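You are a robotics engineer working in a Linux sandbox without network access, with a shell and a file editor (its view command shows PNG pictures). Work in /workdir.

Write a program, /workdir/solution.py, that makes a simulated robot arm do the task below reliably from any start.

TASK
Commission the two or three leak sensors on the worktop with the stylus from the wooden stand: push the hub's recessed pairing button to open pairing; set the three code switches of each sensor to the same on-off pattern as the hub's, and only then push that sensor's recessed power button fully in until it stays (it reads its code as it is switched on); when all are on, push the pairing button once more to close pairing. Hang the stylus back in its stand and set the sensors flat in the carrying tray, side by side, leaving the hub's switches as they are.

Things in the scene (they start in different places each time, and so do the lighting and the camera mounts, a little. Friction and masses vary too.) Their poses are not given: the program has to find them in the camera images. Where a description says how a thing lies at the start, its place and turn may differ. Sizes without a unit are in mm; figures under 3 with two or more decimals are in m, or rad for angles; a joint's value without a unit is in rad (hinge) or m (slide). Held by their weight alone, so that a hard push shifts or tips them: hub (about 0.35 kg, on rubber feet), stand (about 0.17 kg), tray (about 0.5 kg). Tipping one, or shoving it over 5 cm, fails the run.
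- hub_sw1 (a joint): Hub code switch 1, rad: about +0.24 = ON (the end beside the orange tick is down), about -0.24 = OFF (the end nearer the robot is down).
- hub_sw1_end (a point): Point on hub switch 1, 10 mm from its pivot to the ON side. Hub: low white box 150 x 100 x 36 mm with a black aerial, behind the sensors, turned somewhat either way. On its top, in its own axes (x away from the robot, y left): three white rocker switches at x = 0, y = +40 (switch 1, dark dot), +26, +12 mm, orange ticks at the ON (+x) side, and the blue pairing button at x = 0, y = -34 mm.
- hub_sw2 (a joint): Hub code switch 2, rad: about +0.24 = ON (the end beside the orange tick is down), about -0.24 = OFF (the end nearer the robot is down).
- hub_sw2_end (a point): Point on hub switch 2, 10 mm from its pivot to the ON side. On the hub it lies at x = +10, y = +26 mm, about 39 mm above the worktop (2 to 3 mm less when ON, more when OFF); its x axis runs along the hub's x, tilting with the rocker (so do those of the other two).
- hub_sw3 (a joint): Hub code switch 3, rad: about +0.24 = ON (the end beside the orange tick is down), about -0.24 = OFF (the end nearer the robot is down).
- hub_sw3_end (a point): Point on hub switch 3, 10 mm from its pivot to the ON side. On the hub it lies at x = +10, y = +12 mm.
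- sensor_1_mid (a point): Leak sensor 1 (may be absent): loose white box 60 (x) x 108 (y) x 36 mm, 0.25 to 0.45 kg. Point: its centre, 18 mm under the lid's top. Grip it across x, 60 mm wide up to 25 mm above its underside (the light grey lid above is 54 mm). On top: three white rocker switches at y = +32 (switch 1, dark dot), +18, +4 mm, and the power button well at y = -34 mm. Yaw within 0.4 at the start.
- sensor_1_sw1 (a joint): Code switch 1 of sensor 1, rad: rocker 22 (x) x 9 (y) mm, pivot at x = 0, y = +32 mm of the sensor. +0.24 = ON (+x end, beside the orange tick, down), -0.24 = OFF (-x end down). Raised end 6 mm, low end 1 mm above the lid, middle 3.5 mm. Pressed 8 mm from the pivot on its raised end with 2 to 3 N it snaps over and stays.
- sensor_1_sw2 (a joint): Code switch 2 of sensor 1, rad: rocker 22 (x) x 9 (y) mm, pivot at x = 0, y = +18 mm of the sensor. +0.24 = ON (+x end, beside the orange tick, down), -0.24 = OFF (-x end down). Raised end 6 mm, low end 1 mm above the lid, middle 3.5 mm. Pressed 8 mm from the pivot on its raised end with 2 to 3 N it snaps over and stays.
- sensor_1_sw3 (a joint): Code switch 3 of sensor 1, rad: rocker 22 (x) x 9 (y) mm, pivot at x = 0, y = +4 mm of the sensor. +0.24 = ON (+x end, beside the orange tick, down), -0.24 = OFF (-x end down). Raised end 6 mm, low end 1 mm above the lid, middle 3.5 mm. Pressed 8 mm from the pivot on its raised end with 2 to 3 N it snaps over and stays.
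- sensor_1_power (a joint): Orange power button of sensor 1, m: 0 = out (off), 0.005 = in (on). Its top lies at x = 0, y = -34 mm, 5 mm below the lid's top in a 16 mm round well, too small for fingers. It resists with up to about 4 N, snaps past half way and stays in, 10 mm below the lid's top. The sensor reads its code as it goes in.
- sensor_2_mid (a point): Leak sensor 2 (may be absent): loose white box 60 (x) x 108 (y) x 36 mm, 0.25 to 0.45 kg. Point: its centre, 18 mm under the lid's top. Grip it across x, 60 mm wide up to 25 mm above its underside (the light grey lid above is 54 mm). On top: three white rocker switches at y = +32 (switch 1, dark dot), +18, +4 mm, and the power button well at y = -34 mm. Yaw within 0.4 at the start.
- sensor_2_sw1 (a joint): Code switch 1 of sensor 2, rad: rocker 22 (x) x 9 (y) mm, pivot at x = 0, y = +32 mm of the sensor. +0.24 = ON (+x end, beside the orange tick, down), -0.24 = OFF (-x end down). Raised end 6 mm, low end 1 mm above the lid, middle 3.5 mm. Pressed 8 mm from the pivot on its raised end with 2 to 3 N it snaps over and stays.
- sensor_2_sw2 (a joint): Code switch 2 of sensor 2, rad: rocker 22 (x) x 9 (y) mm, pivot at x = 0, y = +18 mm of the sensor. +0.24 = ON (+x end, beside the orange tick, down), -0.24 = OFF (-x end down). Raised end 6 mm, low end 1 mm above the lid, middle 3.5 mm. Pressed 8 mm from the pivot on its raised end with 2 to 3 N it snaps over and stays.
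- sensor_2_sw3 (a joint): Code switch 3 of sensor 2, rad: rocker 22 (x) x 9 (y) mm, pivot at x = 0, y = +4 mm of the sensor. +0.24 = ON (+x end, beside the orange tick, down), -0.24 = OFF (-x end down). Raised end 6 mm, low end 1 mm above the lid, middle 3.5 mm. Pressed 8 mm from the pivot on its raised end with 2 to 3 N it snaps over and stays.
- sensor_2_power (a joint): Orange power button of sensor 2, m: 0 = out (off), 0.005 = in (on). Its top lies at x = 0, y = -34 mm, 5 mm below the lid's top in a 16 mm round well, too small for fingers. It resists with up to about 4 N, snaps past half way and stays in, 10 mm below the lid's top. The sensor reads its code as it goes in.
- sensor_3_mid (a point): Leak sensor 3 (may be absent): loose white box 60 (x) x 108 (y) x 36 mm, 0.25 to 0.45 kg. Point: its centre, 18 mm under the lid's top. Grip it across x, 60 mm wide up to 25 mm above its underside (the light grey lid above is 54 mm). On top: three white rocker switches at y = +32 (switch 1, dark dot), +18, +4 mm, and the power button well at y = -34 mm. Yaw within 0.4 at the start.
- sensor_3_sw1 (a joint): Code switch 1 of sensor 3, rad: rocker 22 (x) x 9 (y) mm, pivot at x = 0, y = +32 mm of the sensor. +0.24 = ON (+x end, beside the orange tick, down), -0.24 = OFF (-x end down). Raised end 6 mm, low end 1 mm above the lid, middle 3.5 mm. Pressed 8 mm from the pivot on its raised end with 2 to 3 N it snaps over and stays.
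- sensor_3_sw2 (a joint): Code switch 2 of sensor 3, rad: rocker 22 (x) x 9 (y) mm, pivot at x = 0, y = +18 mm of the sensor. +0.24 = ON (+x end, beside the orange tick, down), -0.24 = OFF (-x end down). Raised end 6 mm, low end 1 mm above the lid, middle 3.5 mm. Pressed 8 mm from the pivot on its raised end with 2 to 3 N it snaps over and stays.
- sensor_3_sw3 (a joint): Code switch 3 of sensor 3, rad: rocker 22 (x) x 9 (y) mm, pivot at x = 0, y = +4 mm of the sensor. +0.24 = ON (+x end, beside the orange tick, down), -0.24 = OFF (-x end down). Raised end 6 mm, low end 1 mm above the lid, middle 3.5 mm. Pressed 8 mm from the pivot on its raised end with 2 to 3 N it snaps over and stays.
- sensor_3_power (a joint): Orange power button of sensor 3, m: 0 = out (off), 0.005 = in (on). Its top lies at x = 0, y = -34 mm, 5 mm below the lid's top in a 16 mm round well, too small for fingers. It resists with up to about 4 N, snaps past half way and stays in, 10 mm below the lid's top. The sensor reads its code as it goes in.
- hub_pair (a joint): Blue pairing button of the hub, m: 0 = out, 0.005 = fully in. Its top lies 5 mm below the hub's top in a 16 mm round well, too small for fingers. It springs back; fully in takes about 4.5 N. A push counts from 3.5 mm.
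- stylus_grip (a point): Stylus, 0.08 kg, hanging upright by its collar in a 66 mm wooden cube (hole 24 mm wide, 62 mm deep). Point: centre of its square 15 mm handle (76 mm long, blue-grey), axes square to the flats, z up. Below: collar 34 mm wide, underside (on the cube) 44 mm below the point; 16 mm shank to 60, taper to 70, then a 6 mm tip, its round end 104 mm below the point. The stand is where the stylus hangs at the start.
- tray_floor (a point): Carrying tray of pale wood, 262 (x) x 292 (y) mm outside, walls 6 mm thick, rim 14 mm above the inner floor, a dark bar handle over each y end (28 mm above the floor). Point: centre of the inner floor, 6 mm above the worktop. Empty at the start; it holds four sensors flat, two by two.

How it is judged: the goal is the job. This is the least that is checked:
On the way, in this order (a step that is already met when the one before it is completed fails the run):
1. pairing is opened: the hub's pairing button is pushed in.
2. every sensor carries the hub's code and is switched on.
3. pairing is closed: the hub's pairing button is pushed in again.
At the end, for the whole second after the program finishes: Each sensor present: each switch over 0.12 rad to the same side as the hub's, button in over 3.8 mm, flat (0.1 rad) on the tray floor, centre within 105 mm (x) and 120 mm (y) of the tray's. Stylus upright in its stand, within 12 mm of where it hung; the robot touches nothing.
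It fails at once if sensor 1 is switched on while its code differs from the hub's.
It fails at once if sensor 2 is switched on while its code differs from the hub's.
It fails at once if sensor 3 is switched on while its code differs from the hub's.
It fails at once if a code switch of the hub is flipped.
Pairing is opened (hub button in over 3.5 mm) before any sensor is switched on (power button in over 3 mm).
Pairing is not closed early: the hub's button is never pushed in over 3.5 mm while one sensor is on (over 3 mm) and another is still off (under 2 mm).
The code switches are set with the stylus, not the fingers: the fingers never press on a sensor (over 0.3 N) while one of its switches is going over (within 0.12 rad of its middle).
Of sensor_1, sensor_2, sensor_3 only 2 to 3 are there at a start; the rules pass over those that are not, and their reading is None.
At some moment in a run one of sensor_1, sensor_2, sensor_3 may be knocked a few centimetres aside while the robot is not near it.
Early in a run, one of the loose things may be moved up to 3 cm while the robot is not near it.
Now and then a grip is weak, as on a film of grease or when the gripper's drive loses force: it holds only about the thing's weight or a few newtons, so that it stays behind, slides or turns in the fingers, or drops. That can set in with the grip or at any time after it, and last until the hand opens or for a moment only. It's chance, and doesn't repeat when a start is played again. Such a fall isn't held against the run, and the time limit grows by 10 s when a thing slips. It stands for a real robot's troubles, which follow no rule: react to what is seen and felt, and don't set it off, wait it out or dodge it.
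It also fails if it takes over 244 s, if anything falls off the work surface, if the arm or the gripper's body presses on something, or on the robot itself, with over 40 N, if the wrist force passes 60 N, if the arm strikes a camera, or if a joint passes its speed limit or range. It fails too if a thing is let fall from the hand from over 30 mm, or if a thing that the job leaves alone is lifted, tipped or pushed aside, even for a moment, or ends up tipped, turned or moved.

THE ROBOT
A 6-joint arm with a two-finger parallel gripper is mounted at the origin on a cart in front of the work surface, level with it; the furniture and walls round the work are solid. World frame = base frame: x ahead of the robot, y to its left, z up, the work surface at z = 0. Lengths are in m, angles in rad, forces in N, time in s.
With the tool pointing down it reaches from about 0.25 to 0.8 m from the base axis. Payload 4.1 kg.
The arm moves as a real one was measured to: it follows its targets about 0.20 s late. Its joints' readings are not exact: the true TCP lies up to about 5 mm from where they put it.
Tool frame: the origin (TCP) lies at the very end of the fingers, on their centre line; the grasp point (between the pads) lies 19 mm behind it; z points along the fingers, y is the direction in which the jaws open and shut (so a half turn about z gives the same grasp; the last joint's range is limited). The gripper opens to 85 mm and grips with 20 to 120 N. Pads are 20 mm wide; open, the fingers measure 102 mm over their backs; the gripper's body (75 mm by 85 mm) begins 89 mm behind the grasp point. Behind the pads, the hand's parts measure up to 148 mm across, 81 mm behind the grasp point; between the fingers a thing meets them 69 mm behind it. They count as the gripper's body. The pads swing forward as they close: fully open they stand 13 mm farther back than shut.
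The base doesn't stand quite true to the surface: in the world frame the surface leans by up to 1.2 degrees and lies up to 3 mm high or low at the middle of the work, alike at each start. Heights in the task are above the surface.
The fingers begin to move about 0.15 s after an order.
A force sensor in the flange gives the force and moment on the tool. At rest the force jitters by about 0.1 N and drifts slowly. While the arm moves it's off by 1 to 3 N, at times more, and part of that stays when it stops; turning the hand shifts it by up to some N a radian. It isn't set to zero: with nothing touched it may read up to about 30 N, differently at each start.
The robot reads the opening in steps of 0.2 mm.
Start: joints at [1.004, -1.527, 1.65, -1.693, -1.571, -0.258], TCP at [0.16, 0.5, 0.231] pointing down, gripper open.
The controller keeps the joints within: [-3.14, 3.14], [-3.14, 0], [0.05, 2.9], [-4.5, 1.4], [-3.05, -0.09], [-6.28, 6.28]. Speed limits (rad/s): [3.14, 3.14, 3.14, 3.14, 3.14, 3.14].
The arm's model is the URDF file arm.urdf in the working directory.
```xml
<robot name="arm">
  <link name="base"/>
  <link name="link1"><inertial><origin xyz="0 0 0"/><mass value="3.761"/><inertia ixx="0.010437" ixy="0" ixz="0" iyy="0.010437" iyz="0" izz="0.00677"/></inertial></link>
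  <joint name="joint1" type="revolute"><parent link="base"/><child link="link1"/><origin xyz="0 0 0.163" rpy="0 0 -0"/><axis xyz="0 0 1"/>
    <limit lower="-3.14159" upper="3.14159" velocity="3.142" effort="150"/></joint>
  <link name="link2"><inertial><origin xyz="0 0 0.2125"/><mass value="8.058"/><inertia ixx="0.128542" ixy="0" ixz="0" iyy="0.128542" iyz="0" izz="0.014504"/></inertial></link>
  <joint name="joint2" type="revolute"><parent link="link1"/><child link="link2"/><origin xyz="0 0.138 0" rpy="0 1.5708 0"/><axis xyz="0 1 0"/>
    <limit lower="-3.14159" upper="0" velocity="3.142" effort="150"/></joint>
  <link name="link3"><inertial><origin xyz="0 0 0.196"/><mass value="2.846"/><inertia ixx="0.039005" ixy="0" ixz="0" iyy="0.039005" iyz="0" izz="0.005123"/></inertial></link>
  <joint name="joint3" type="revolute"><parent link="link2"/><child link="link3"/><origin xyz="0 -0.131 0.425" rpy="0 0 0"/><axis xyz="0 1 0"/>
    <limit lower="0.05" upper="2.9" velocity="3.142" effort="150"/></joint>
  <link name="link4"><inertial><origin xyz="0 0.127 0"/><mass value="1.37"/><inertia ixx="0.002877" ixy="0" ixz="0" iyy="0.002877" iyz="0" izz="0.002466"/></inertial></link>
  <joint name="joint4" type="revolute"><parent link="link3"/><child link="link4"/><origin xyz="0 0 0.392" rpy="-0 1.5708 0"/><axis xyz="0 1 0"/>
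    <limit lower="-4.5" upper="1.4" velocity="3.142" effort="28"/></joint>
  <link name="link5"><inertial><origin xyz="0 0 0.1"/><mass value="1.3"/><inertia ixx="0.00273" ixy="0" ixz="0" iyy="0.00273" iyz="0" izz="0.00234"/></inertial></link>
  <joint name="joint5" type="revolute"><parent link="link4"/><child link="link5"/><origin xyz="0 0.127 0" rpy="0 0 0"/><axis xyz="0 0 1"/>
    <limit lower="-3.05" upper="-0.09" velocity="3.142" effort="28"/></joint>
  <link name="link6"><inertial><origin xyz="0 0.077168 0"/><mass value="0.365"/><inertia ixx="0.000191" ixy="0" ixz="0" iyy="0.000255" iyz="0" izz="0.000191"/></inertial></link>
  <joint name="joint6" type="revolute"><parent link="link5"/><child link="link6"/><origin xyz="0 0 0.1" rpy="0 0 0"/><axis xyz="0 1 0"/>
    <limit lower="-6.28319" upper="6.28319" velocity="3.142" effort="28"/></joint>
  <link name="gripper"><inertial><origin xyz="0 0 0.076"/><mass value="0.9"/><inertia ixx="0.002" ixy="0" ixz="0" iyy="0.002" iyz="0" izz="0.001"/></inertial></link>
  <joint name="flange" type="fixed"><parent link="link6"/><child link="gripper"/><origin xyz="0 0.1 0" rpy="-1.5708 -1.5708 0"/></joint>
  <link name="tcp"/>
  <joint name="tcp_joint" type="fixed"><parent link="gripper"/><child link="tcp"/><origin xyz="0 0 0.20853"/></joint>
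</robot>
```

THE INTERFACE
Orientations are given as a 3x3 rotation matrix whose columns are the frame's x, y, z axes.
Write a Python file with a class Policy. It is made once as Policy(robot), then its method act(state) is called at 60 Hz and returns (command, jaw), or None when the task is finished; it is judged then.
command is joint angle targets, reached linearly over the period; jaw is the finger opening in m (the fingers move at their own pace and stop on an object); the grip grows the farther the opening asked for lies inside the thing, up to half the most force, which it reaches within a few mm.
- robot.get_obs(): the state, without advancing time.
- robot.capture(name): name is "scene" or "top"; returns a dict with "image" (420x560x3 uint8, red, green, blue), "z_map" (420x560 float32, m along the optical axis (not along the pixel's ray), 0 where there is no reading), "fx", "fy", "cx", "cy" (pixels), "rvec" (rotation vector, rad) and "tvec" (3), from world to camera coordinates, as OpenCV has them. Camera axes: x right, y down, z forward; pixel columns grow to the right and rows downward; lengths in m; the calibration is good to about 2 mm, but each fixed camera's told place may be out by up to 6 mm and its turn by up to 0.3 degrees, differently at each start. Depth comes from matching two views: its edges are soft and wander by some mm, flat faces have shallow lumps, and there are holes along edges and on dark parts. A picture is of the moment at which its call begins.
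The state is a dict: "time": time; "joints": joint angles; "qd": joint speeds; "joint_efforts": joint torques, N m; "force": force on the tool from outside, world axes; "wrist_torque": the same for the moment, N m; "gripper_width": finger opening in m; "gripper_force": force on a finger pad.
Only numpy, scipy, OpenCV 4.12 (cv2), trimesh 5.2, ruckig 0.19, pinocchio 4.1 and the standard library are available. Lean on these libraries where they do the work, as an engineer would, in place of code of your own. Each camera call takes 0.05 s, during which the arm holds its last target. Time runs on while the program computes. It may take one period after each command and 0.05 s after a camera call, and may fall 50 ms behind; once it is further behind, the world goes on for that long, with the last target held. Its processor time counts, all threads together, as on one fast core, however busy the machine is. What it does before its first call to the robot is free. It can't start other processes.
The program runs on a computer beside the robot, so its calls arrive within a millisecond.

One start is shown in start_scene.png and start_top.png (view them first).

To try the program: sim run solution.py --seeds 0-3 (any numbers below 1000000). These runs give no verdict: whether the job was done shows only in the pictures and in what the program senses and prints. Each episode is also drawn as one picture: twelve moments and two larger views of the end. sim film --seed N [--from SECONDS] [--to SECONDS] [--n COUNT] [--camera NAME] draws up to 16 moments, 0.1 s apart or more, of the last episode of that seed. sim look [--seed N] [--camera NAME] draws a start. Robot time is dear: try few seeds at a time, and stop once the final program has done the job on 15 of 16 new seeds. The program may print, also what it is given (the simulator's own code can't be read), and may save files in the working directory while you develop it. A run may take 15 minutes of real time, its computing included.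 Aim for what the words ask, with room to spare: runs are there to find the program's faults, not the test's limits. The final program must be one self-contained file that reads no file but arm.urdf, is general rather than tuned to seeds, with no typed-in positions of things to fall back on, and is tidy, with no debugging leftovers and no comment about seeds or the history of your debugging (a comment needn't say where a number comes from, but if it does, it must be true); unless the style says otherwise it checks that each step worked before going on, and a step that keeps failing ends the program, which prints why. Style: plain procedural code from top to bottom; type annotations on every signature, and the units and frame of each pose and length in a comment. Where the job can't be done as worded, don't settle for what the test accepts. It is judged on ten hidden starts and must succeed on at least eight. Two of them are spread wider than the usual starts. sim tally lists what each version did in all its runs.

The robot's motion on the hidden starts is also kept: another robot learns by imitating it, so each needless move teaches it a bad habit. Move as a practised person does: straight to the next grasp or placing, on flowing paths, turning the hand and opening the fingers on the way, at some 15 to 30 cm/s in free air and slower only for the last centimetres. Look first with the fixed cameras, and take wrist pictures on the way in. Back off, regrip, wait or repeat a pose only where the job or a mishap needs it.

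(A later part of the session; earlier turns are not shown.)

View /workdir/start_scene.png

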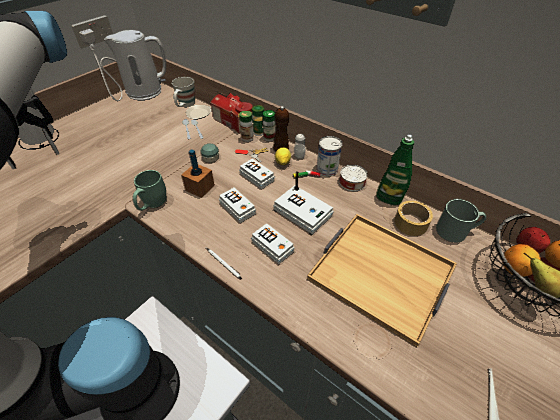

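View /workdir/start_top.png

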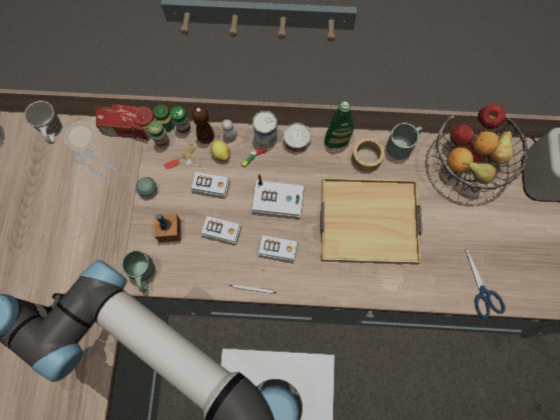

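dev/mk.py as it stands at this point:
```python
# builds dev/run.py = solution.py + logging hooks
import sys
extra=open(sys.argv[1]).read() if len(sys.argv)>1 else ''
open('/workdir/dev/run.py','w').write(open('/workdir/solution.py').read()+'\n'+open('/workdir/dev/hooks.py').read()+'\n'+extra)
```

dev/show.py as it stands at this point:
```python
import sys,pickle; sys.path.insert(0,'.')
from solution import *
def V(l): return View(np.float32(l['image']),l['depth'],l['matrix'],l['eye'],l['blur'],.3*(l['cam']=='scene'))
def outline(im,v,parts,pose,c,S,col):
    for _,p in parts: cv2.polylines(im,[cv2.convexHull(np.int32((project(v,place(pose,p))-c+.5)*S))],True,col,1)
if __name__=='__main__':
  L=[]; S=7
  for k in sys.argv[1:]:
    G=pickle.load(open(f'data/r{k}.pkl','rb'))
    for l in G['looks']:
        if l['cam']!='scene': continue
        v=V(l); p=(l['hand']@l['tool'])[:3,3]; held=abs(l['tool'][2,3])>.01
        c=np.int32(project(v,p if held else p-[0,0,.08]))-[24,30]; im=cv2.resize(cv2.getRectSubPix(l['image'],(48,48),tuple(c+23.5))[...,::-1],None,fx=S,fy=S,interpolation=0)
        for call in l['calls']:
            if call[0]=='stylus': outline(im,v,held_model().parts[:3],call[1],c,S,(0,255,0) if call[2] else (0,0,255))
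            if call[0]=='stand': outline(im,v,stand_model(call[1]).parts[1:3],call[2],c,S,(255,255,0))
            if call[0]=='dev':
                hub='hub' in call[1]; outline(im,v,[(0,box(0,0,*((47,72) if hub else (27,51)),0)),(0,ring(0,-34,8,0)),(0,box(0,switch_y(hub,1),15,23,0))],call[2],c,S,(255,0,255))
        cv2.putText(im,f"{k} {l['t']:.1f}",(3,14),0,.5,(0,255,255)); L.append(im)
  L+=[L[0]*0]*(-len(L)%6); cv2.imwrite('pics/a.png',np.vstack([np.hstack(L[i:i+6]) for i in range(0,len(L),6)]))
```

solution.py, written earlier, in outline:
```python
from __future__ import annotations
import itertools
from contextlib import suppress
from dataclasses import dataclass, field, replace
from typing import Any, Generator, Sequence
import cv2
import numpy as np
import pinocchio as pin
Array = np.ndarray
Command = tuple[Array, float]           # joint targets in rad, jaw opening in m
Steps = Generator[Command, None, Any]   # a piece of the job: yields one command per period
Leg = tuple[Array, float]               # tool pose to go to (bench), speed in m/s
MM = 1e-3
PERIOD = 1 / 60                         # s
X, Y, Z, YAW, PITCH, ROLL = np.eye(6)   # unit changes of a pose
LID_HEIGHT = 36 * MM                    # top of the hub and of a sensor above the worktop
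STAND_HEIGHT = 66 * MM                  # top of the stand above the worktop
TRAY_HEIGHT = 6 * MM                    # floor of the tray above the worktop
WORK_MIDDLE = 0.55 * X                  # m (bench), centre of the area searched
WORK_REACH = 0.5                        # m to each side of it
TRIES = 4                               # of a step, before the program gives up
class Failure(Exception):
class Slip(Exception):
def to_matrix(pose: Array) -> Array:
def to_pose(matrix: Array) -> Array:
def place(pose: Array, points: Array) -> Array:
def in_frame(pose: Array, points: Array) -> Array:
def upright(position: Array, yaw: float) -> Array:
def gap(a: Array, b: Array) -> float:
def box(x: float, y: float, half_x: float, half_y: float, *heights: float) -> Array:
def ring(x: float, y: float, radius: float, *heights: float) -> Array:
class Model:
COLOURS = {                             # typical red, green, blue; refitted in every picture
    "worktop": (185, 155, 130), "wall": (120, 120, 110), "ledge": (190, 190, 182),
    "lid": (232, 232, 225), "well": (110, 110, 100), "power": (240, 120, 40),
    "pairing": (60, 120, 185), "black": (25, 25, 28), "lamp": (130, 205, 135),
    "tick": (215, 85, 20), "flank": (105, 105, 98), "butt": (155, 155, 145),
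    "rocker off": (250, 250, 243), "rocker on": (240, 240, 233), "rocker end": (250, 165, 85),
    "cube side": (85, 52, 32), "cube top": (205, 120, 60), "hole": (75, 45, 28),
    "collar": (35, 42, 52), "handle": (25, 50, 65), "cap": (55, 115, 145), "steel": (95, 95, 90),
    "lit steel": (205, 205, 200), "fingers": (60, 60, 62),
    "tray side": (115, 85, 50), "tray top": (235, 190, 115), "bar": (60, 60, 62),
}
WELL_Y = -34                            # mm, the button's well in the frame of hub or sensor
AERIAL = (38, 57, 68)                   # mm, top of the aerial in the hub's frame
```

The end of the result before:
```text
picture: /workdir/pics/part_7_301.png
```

```bash
cd /workdir && python dev/mk.py && sim run dev/run.py --seeds 301 2>&1 | cut -c1-170
```

View /workdir/pics/part_7_301.png

```text
seed 301: ran (66.34 s, 1.32 s of it while the program computed)
  peaks (forces smoothed over 0.04 s; joint_speed as a share of its limit): {'wrist_N': 26.06, 'joint_speed': 0.36}
  printed:
    cam half diff [3.3 3.8] stand [432.4 380.6  66.   20.9] [0.8 0.6] tray [ 440. -248.    6.   -0.]
    the hub [585.8 129.8  36.   -4.8] [-11.2  12.  -12.5]
    sensor 1 [566.6 297.6  36.   19.4] [ 14.3 -12.3  14.3]
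    sensor 2 [425.5  -0.6  36.    3. ] [ 12.9 -10.8  -9.3]
    2.4 stand True [0.52, 0.82] [-0.  -0.  -0.1]
    4.6 stylus True [0.92] tool [  1.1  -1.  -74.4] d [ 0.9 -0.3 -0. ] pitch 0.3
    4.6 follow sensor 1 True [0.4, 0.85] [-11.8  10.8  -0.3]
    6.5 stylus True [0.83] tool [ -0.9   0.1 -74.4] d [-2.   1.2  0. ] pitch 0.2
    8.0 push the hub [  0. -34. -10.] excess 0.1 drop 0.5
    9.5 stylus False [0.66, 0.67] tool [-34.9   0.  -77.6] d [-34.    0.   -3.2] pitch 17.4
    the stylus has slipped; taking it afresh
    10.8 stylus False [0.66, 0.91] tool [  0.9   0.  -73.3] d [35.8 -0.   4.3] pitch -16.6
    11.6 stylus True [0.93] tool [ -0.2   0.  -73.3] d [-1.1 -0.   0. ] pitch -0.7
    11.6 stand False [0.84, 0.44] [ 0.1 -0.   0.4]
    13.2 lower True z 7.0 F 11.7 w 15.9
    14.2 stand True [0.53, 0.82] [ 0.7  0.1 -0.4]
    16.5 stylus True [0.92] tool [  1.2  -1.5 -74.4] d [ 1.2 -0.7 -0. ] pitch 0.3
    17.6 stylus False [0.66, 0.66] tool [-34.   -1.5 -80.4] d [-35.2   0.   -6. ] pitch 17.0
    the stylus has slipped; taking it afresh
    18.8 stylus False [0.66, 0.91] tool [  1.6  -1.5 -74.7] d [35.6 -0.   5.7] pitch -16.6
    19.7 stylus True [0.93] tool [  1.1  -1.5 -74.7] d [-0.5  0.1  0. ] pitch -0.4
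    19.7 stand False [0.85, 0.44] [-0.8 -0.   0.2]
    21.3 lower True z 5.7 F 8.0 w 15.7
    22.3 stand True [0.52, 0.8] [ 0.5 -0.3 -0.1]
    24.6 stylus True [0.92] tool [  0.2  -1.3 -74.4] d [ 0.2 -0.  -0. ] pitch 0.0
    25.7 stylus True [0.66] tool [ -1.2   3.  -74.4] d [-1.4  4.3  0. ] pitch 0.6
    26.5 push sensor 1 [-7.5 32.   1.7] excess 2.4 drop 0.2
    a push on sensor 1 did not end as it should; feeling for the lid
    27.3 stylus True [0.66] tool [ -0.5  -1.1 -74.4] d [ 0.7 -4.  -0. ] pitch 0.4
    28.7 push sensor 1 [  0. -14.   0.] excess 0.5 drop 0.8
    29.4 stylus True [0.82] tool [ -0.3  -1.7 -74.9] d [-0.1 -0.1 -0. ] pitch 0.0
    29.4 read sensor 1 [-8.7 -9.4 10.6]
    30.1 stylus True [0.59, 0.63] tool [  0.1  -2.1 -74.9] d [ 0.4 -0.4 -0. ] pitch 0.7
    31.5 push sensor 1 [ 7.5 18.   1.7] excess 0.1 drop 2.4
    32.6 push sensor 1 [-7.5  4.   1.7] excess -0.3 drop 3.1
    33.4 stylus True [0.77] tool [ -0.5  -1.2 -74.9] d [-0.5  0.7  0. ] pitch -0.0
    33.4 read sensor 1 [-9.7 12.2 -9.8]
    35.1 push sensor 1 [  0. -34. -10.] excess 0.0 drop 7.5
    36.8 stylus True [0.87] tool [ -1.4   0.3 -74.8] d [-1.   1.5  0. ] pitch 0.1
    38.0 push sensor 2 [-7.5 32.   1.7] excess -1.6 drop 3.4
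    39.2 push sensor 2 [ 7.5 18.   1.7] excess -0.2 drop 3.0
    40.0 stylus True [0.82] tool [ -2.2   2.1 -73.5] d [-0.4  0.9  0. ] pitch -0.1
    40.0 read sensor 2 [-8.2  9.  -7.4]
    41.5 push sensor 2 [  0. -34. -10.] excess -0.3 drop 7.2
    42.9 stylus True [0.85] tool [ -2.    0.3 -74.1] d [ 0.2 -1.9 -0. ] pitch 0.2
    44.4 push the hub [  0. -34. -10.] excess 0.3 drop 0.7
    46.3 stylus True [0.93] tool [  0.3  -1.2 -74.8] d [ 2.3 -1.3 -0. ] pitch 0.6
    46.3 stand False [0.85, 0.45] [-0.5  0.3  0.3]
    47.9 lower True z 5.5 F 13.0 w 15.7
    50.9 lower False z 4.1 F 0.7 w 76.0
    51.3 grip sensor 1 [53.3 76.   0. ]
    no hold of sensor 1; looking for it
    52.8 follow sensor 1 True [0.44, 0.86] [ 2.   1.2 18.1]
    54.6 lower False z 4.0 F 0.3 w 76.0
    55.0 grip sensor 1 [60.7 76.   0. ]
    58.2 lower True z 6.3 F 14.4 w 56.1
    61.0 lower False z 4.1 F -0.0 w 76.0
    61.5 grip sensor 2 [51.9 76.   0. ]
    63.5 lower True z 7.3 F 20.1 w 55.9
    64.8 stand True [0.47, 0.84] [-0.8 -1.5  0.3]
    done
    WEAK FORCE [51.8 51.8] 31.024451404809952
    log 44614
seed 301 drawn, picture: /workdir/pics/film_43_301.png
1 run
```

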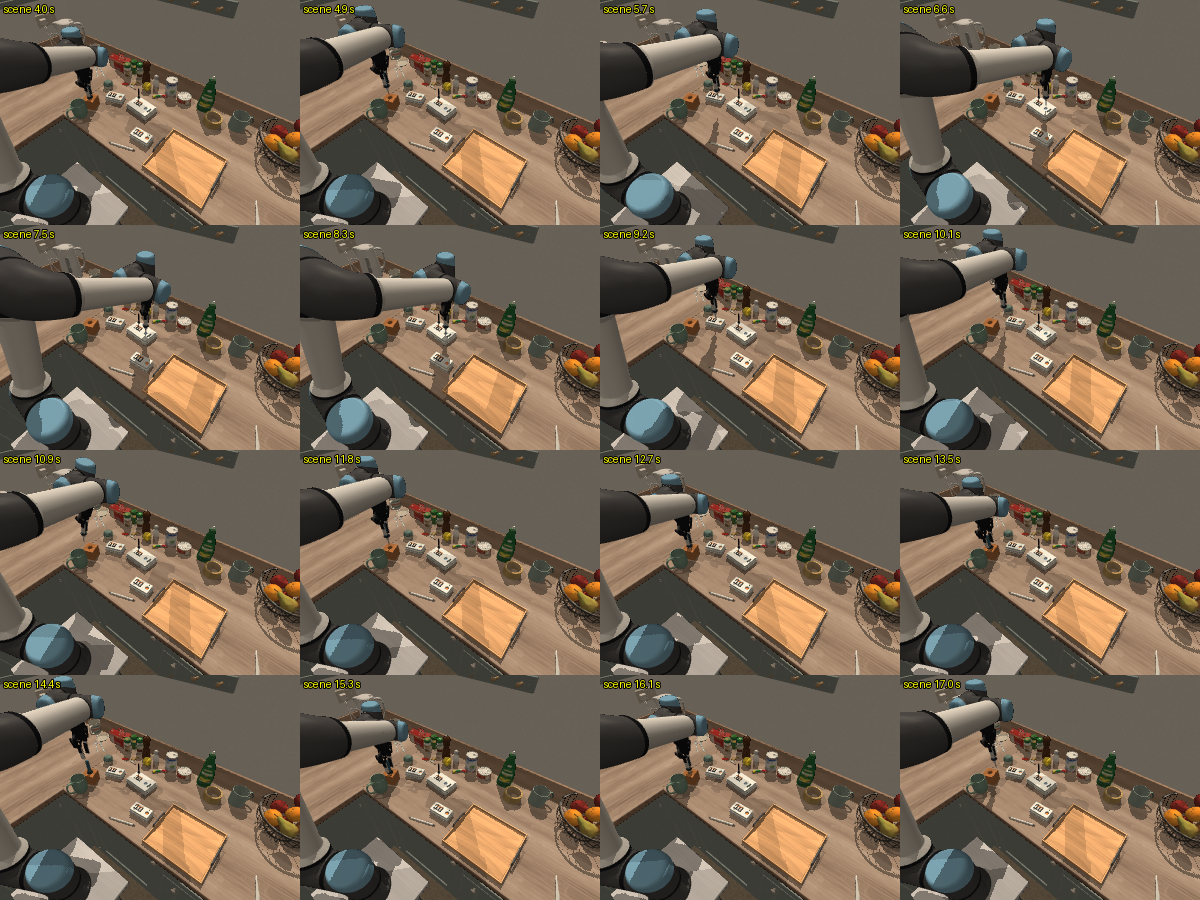

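```bash
cd /workdir && cat > dev/t18.py <<'E'
import sys,pickle,glob,inspect; sys.path.insert(0,'.')
import solution as S
from solution import *
from show import V,outline
np.set_printoptions(precision=1,suppress=True,linewidth=250)
G=pickle.load(open(f'data/r44614.pkl','rb')); L=[];M=[]
for t in (9.5,17.6,25.7,27.3,30.1):
    l=min(G['looks'],key=lambda l:abs(l['t']-t)); v=V(l); m=held_model(); Sx=7
    e=to_pose(l['hand']@l['tool']@to_matrix(TIP_TO_COLLAR*Z)); sc,c0=search(v,m,[e],.012,.002)[0]; a=fit(v,m,c0,(0.8*MM*X,0.8*MM*Y),4)[0]
    print(t,sc,(c0-e)[:2]*1e3,(a-e)[:2]*1e3)
    c=np.int32(project(v,e[:3]))-[26,22]
    for out,img in ((L,l['image']),(M,G['shots']['scene']['image'])):
        im=cv2.resize(cv2.getRectSubPix(img,(52,52),tuple(c+25.5))[...,::-1],None,fx=Sx,fy=Sx,interpolation=0)
        outline(im,v,m.parts[:3:2],a,c,Sx,(0,0,255)); outline(im,v,m.parts[:3:2],e,c,Sx,(0,255,0)); out.append(im)
cv2.imwrite('pics/a.png',np.vstack([np.hstack(L),np.hstack(M)]))
for s,_,j in G['states'][::3]:
    if 50.9<s['time']<52.3 or 54.6<s['time']<55.6: print(round(s['time'],2),round(s['gripper_width']*1e3,1),round(s['gripper_force'],1),s['force'],j)
E
python dev/t18.py
```

View /workdir/pics/a.png

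```text
9.5 0.6608201861381531 [-7.2 -9.2] [ -7.6 -10. ]
17.6 0.6586219668388367 [ -8.3 -11.8] [ -8.6 -11.4]
25.7 0.6580788493156433 [ -8.3 -11.8] [ -8.8 -11.3]
27.3 0.6569803357124329 [1.9 0.7] [3.5 2.1]
30.1 0.5926662087440491 [0. 0.] [0.2 0.6]
50.94 76.0 0.0 [-1.2 -9.2  7.7] 0.04
51.04 76.0 0.0 [-1.  -9.3  8. ] 0.04
51.09 74.5 0.0 [-1.  -9.3  7.6] 0.04
51.14 67.6 0.0 [-1.3 -9.1  7.6] 0.04
51.19 60.0 0.2 [-0.9 -9.   8. ] 0.04
51.24 56.3 62.9 [ -2.8 -10.   19.8] 0.04
51.29 56.3 62.9 [-3.1 -9.9 20. ] 0.04
51.34 56.3 62.9 [ -3.2 -10.   20.1] 0.04
51.39 56.1 64.3 [-2.3 -9.7 16.5] 0.04
51.44 56.1 64.4 [-1.8 -9.3 15.7] 0.04
51.49 56.1 63.7 [-0.1 -8.5  8.5] 0.04
51.54 56.1 63.1 [-1.5 -8.9  3.1] 0.04
51.59 56.1 62.3 [-1.9 -9.1  2.3] 0.04
51.64 56.1 60.6 [-2.  -8.8  1.8] 0.04
51.69 56.6 50.6 [-1.6 -8.5  2.6] 0.04
51.74 56.6 43.8 [-0.3 -8.2  3. ] 0.04
51.79 53.9 1.3 [-1.4 -7.1  7.6] 0.04
51.84 46.8 0.0 [-2.6 -7.9  7.6] 0.04
51.89 40.2 0.0 [-2.1 -7.2  8.3] 0.076
51.94 39.9 0.0 [-1.1 -9.   7. ] 0.076
51.99 39.9 0.0 [-0.7 -9.1  8.1] 0.076
52.04 43.6 0.0 [-0.6 -9.7  6.7] 0.076
52.09 51.0 0.0 [-0.6 -9.3  7.2] 0.076
52.14 58.3 0.0 [-0.9 -9.   7.3] 0.076
52.19 65.9 0.0 [-0.9 -8.4  7.4] 0.076
52.24 73.5 0.0 [-0.9 -8.3  7.2] 0.076
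52.29 76.0 0.0 [-0.9 -8.4  7.2] 0.076
54.7 76.0 0.0 [-0.7 -9.3  7.9] 0.04
54.75 76.0 0.0 [-0.5 -9.4  7.5] 0.04
54.8 72.5 0.0 [-0.8 -9.2  7.4] 0.04
54.85 65.2 0.0 [-0.9 -9.1  7.6] 0.04
54.9 58.1 33.2 [-10.5 -12.2  35.1] 0.04
54.95 56.3 62.7 [-2.8 -9.7 19.2] 0.04
55.0 56.3 62.8 [-2.9 -9.8 20. ] 0.04
55.05 56.3 62.8 [-3.1 -9.6 20.2] 0.04
55.1 56.3 62.8 [-2.9 -9.6 20.2] 0.04
55.15 56.3 62.7 [-1.8 -9.4 17.2] 0.04
55.2 56.1 63.6 [-0.2 -8.8  6.8] 0.04
55.25 56.1 64.0 [-1.3 -9.1  3.1] 0.04
55.3 56.1 64.0 [-0.3 -9.1  2.9] 0.04
55.35 56.1 64.1 [-0.5 -9.   2.3] 0.04
55.4 56.1 64.1 [-1.  -7.9  3.9] 0.04
55.45 56.1 64.1 [-0.7 -7.5  4.8] 0.04
55.5 56.1 64.1 [-1.5 -7.3  5.3] 0.04
55.55 56.1 64.1 [-0.5 -7.2  6.2] 0.04
```

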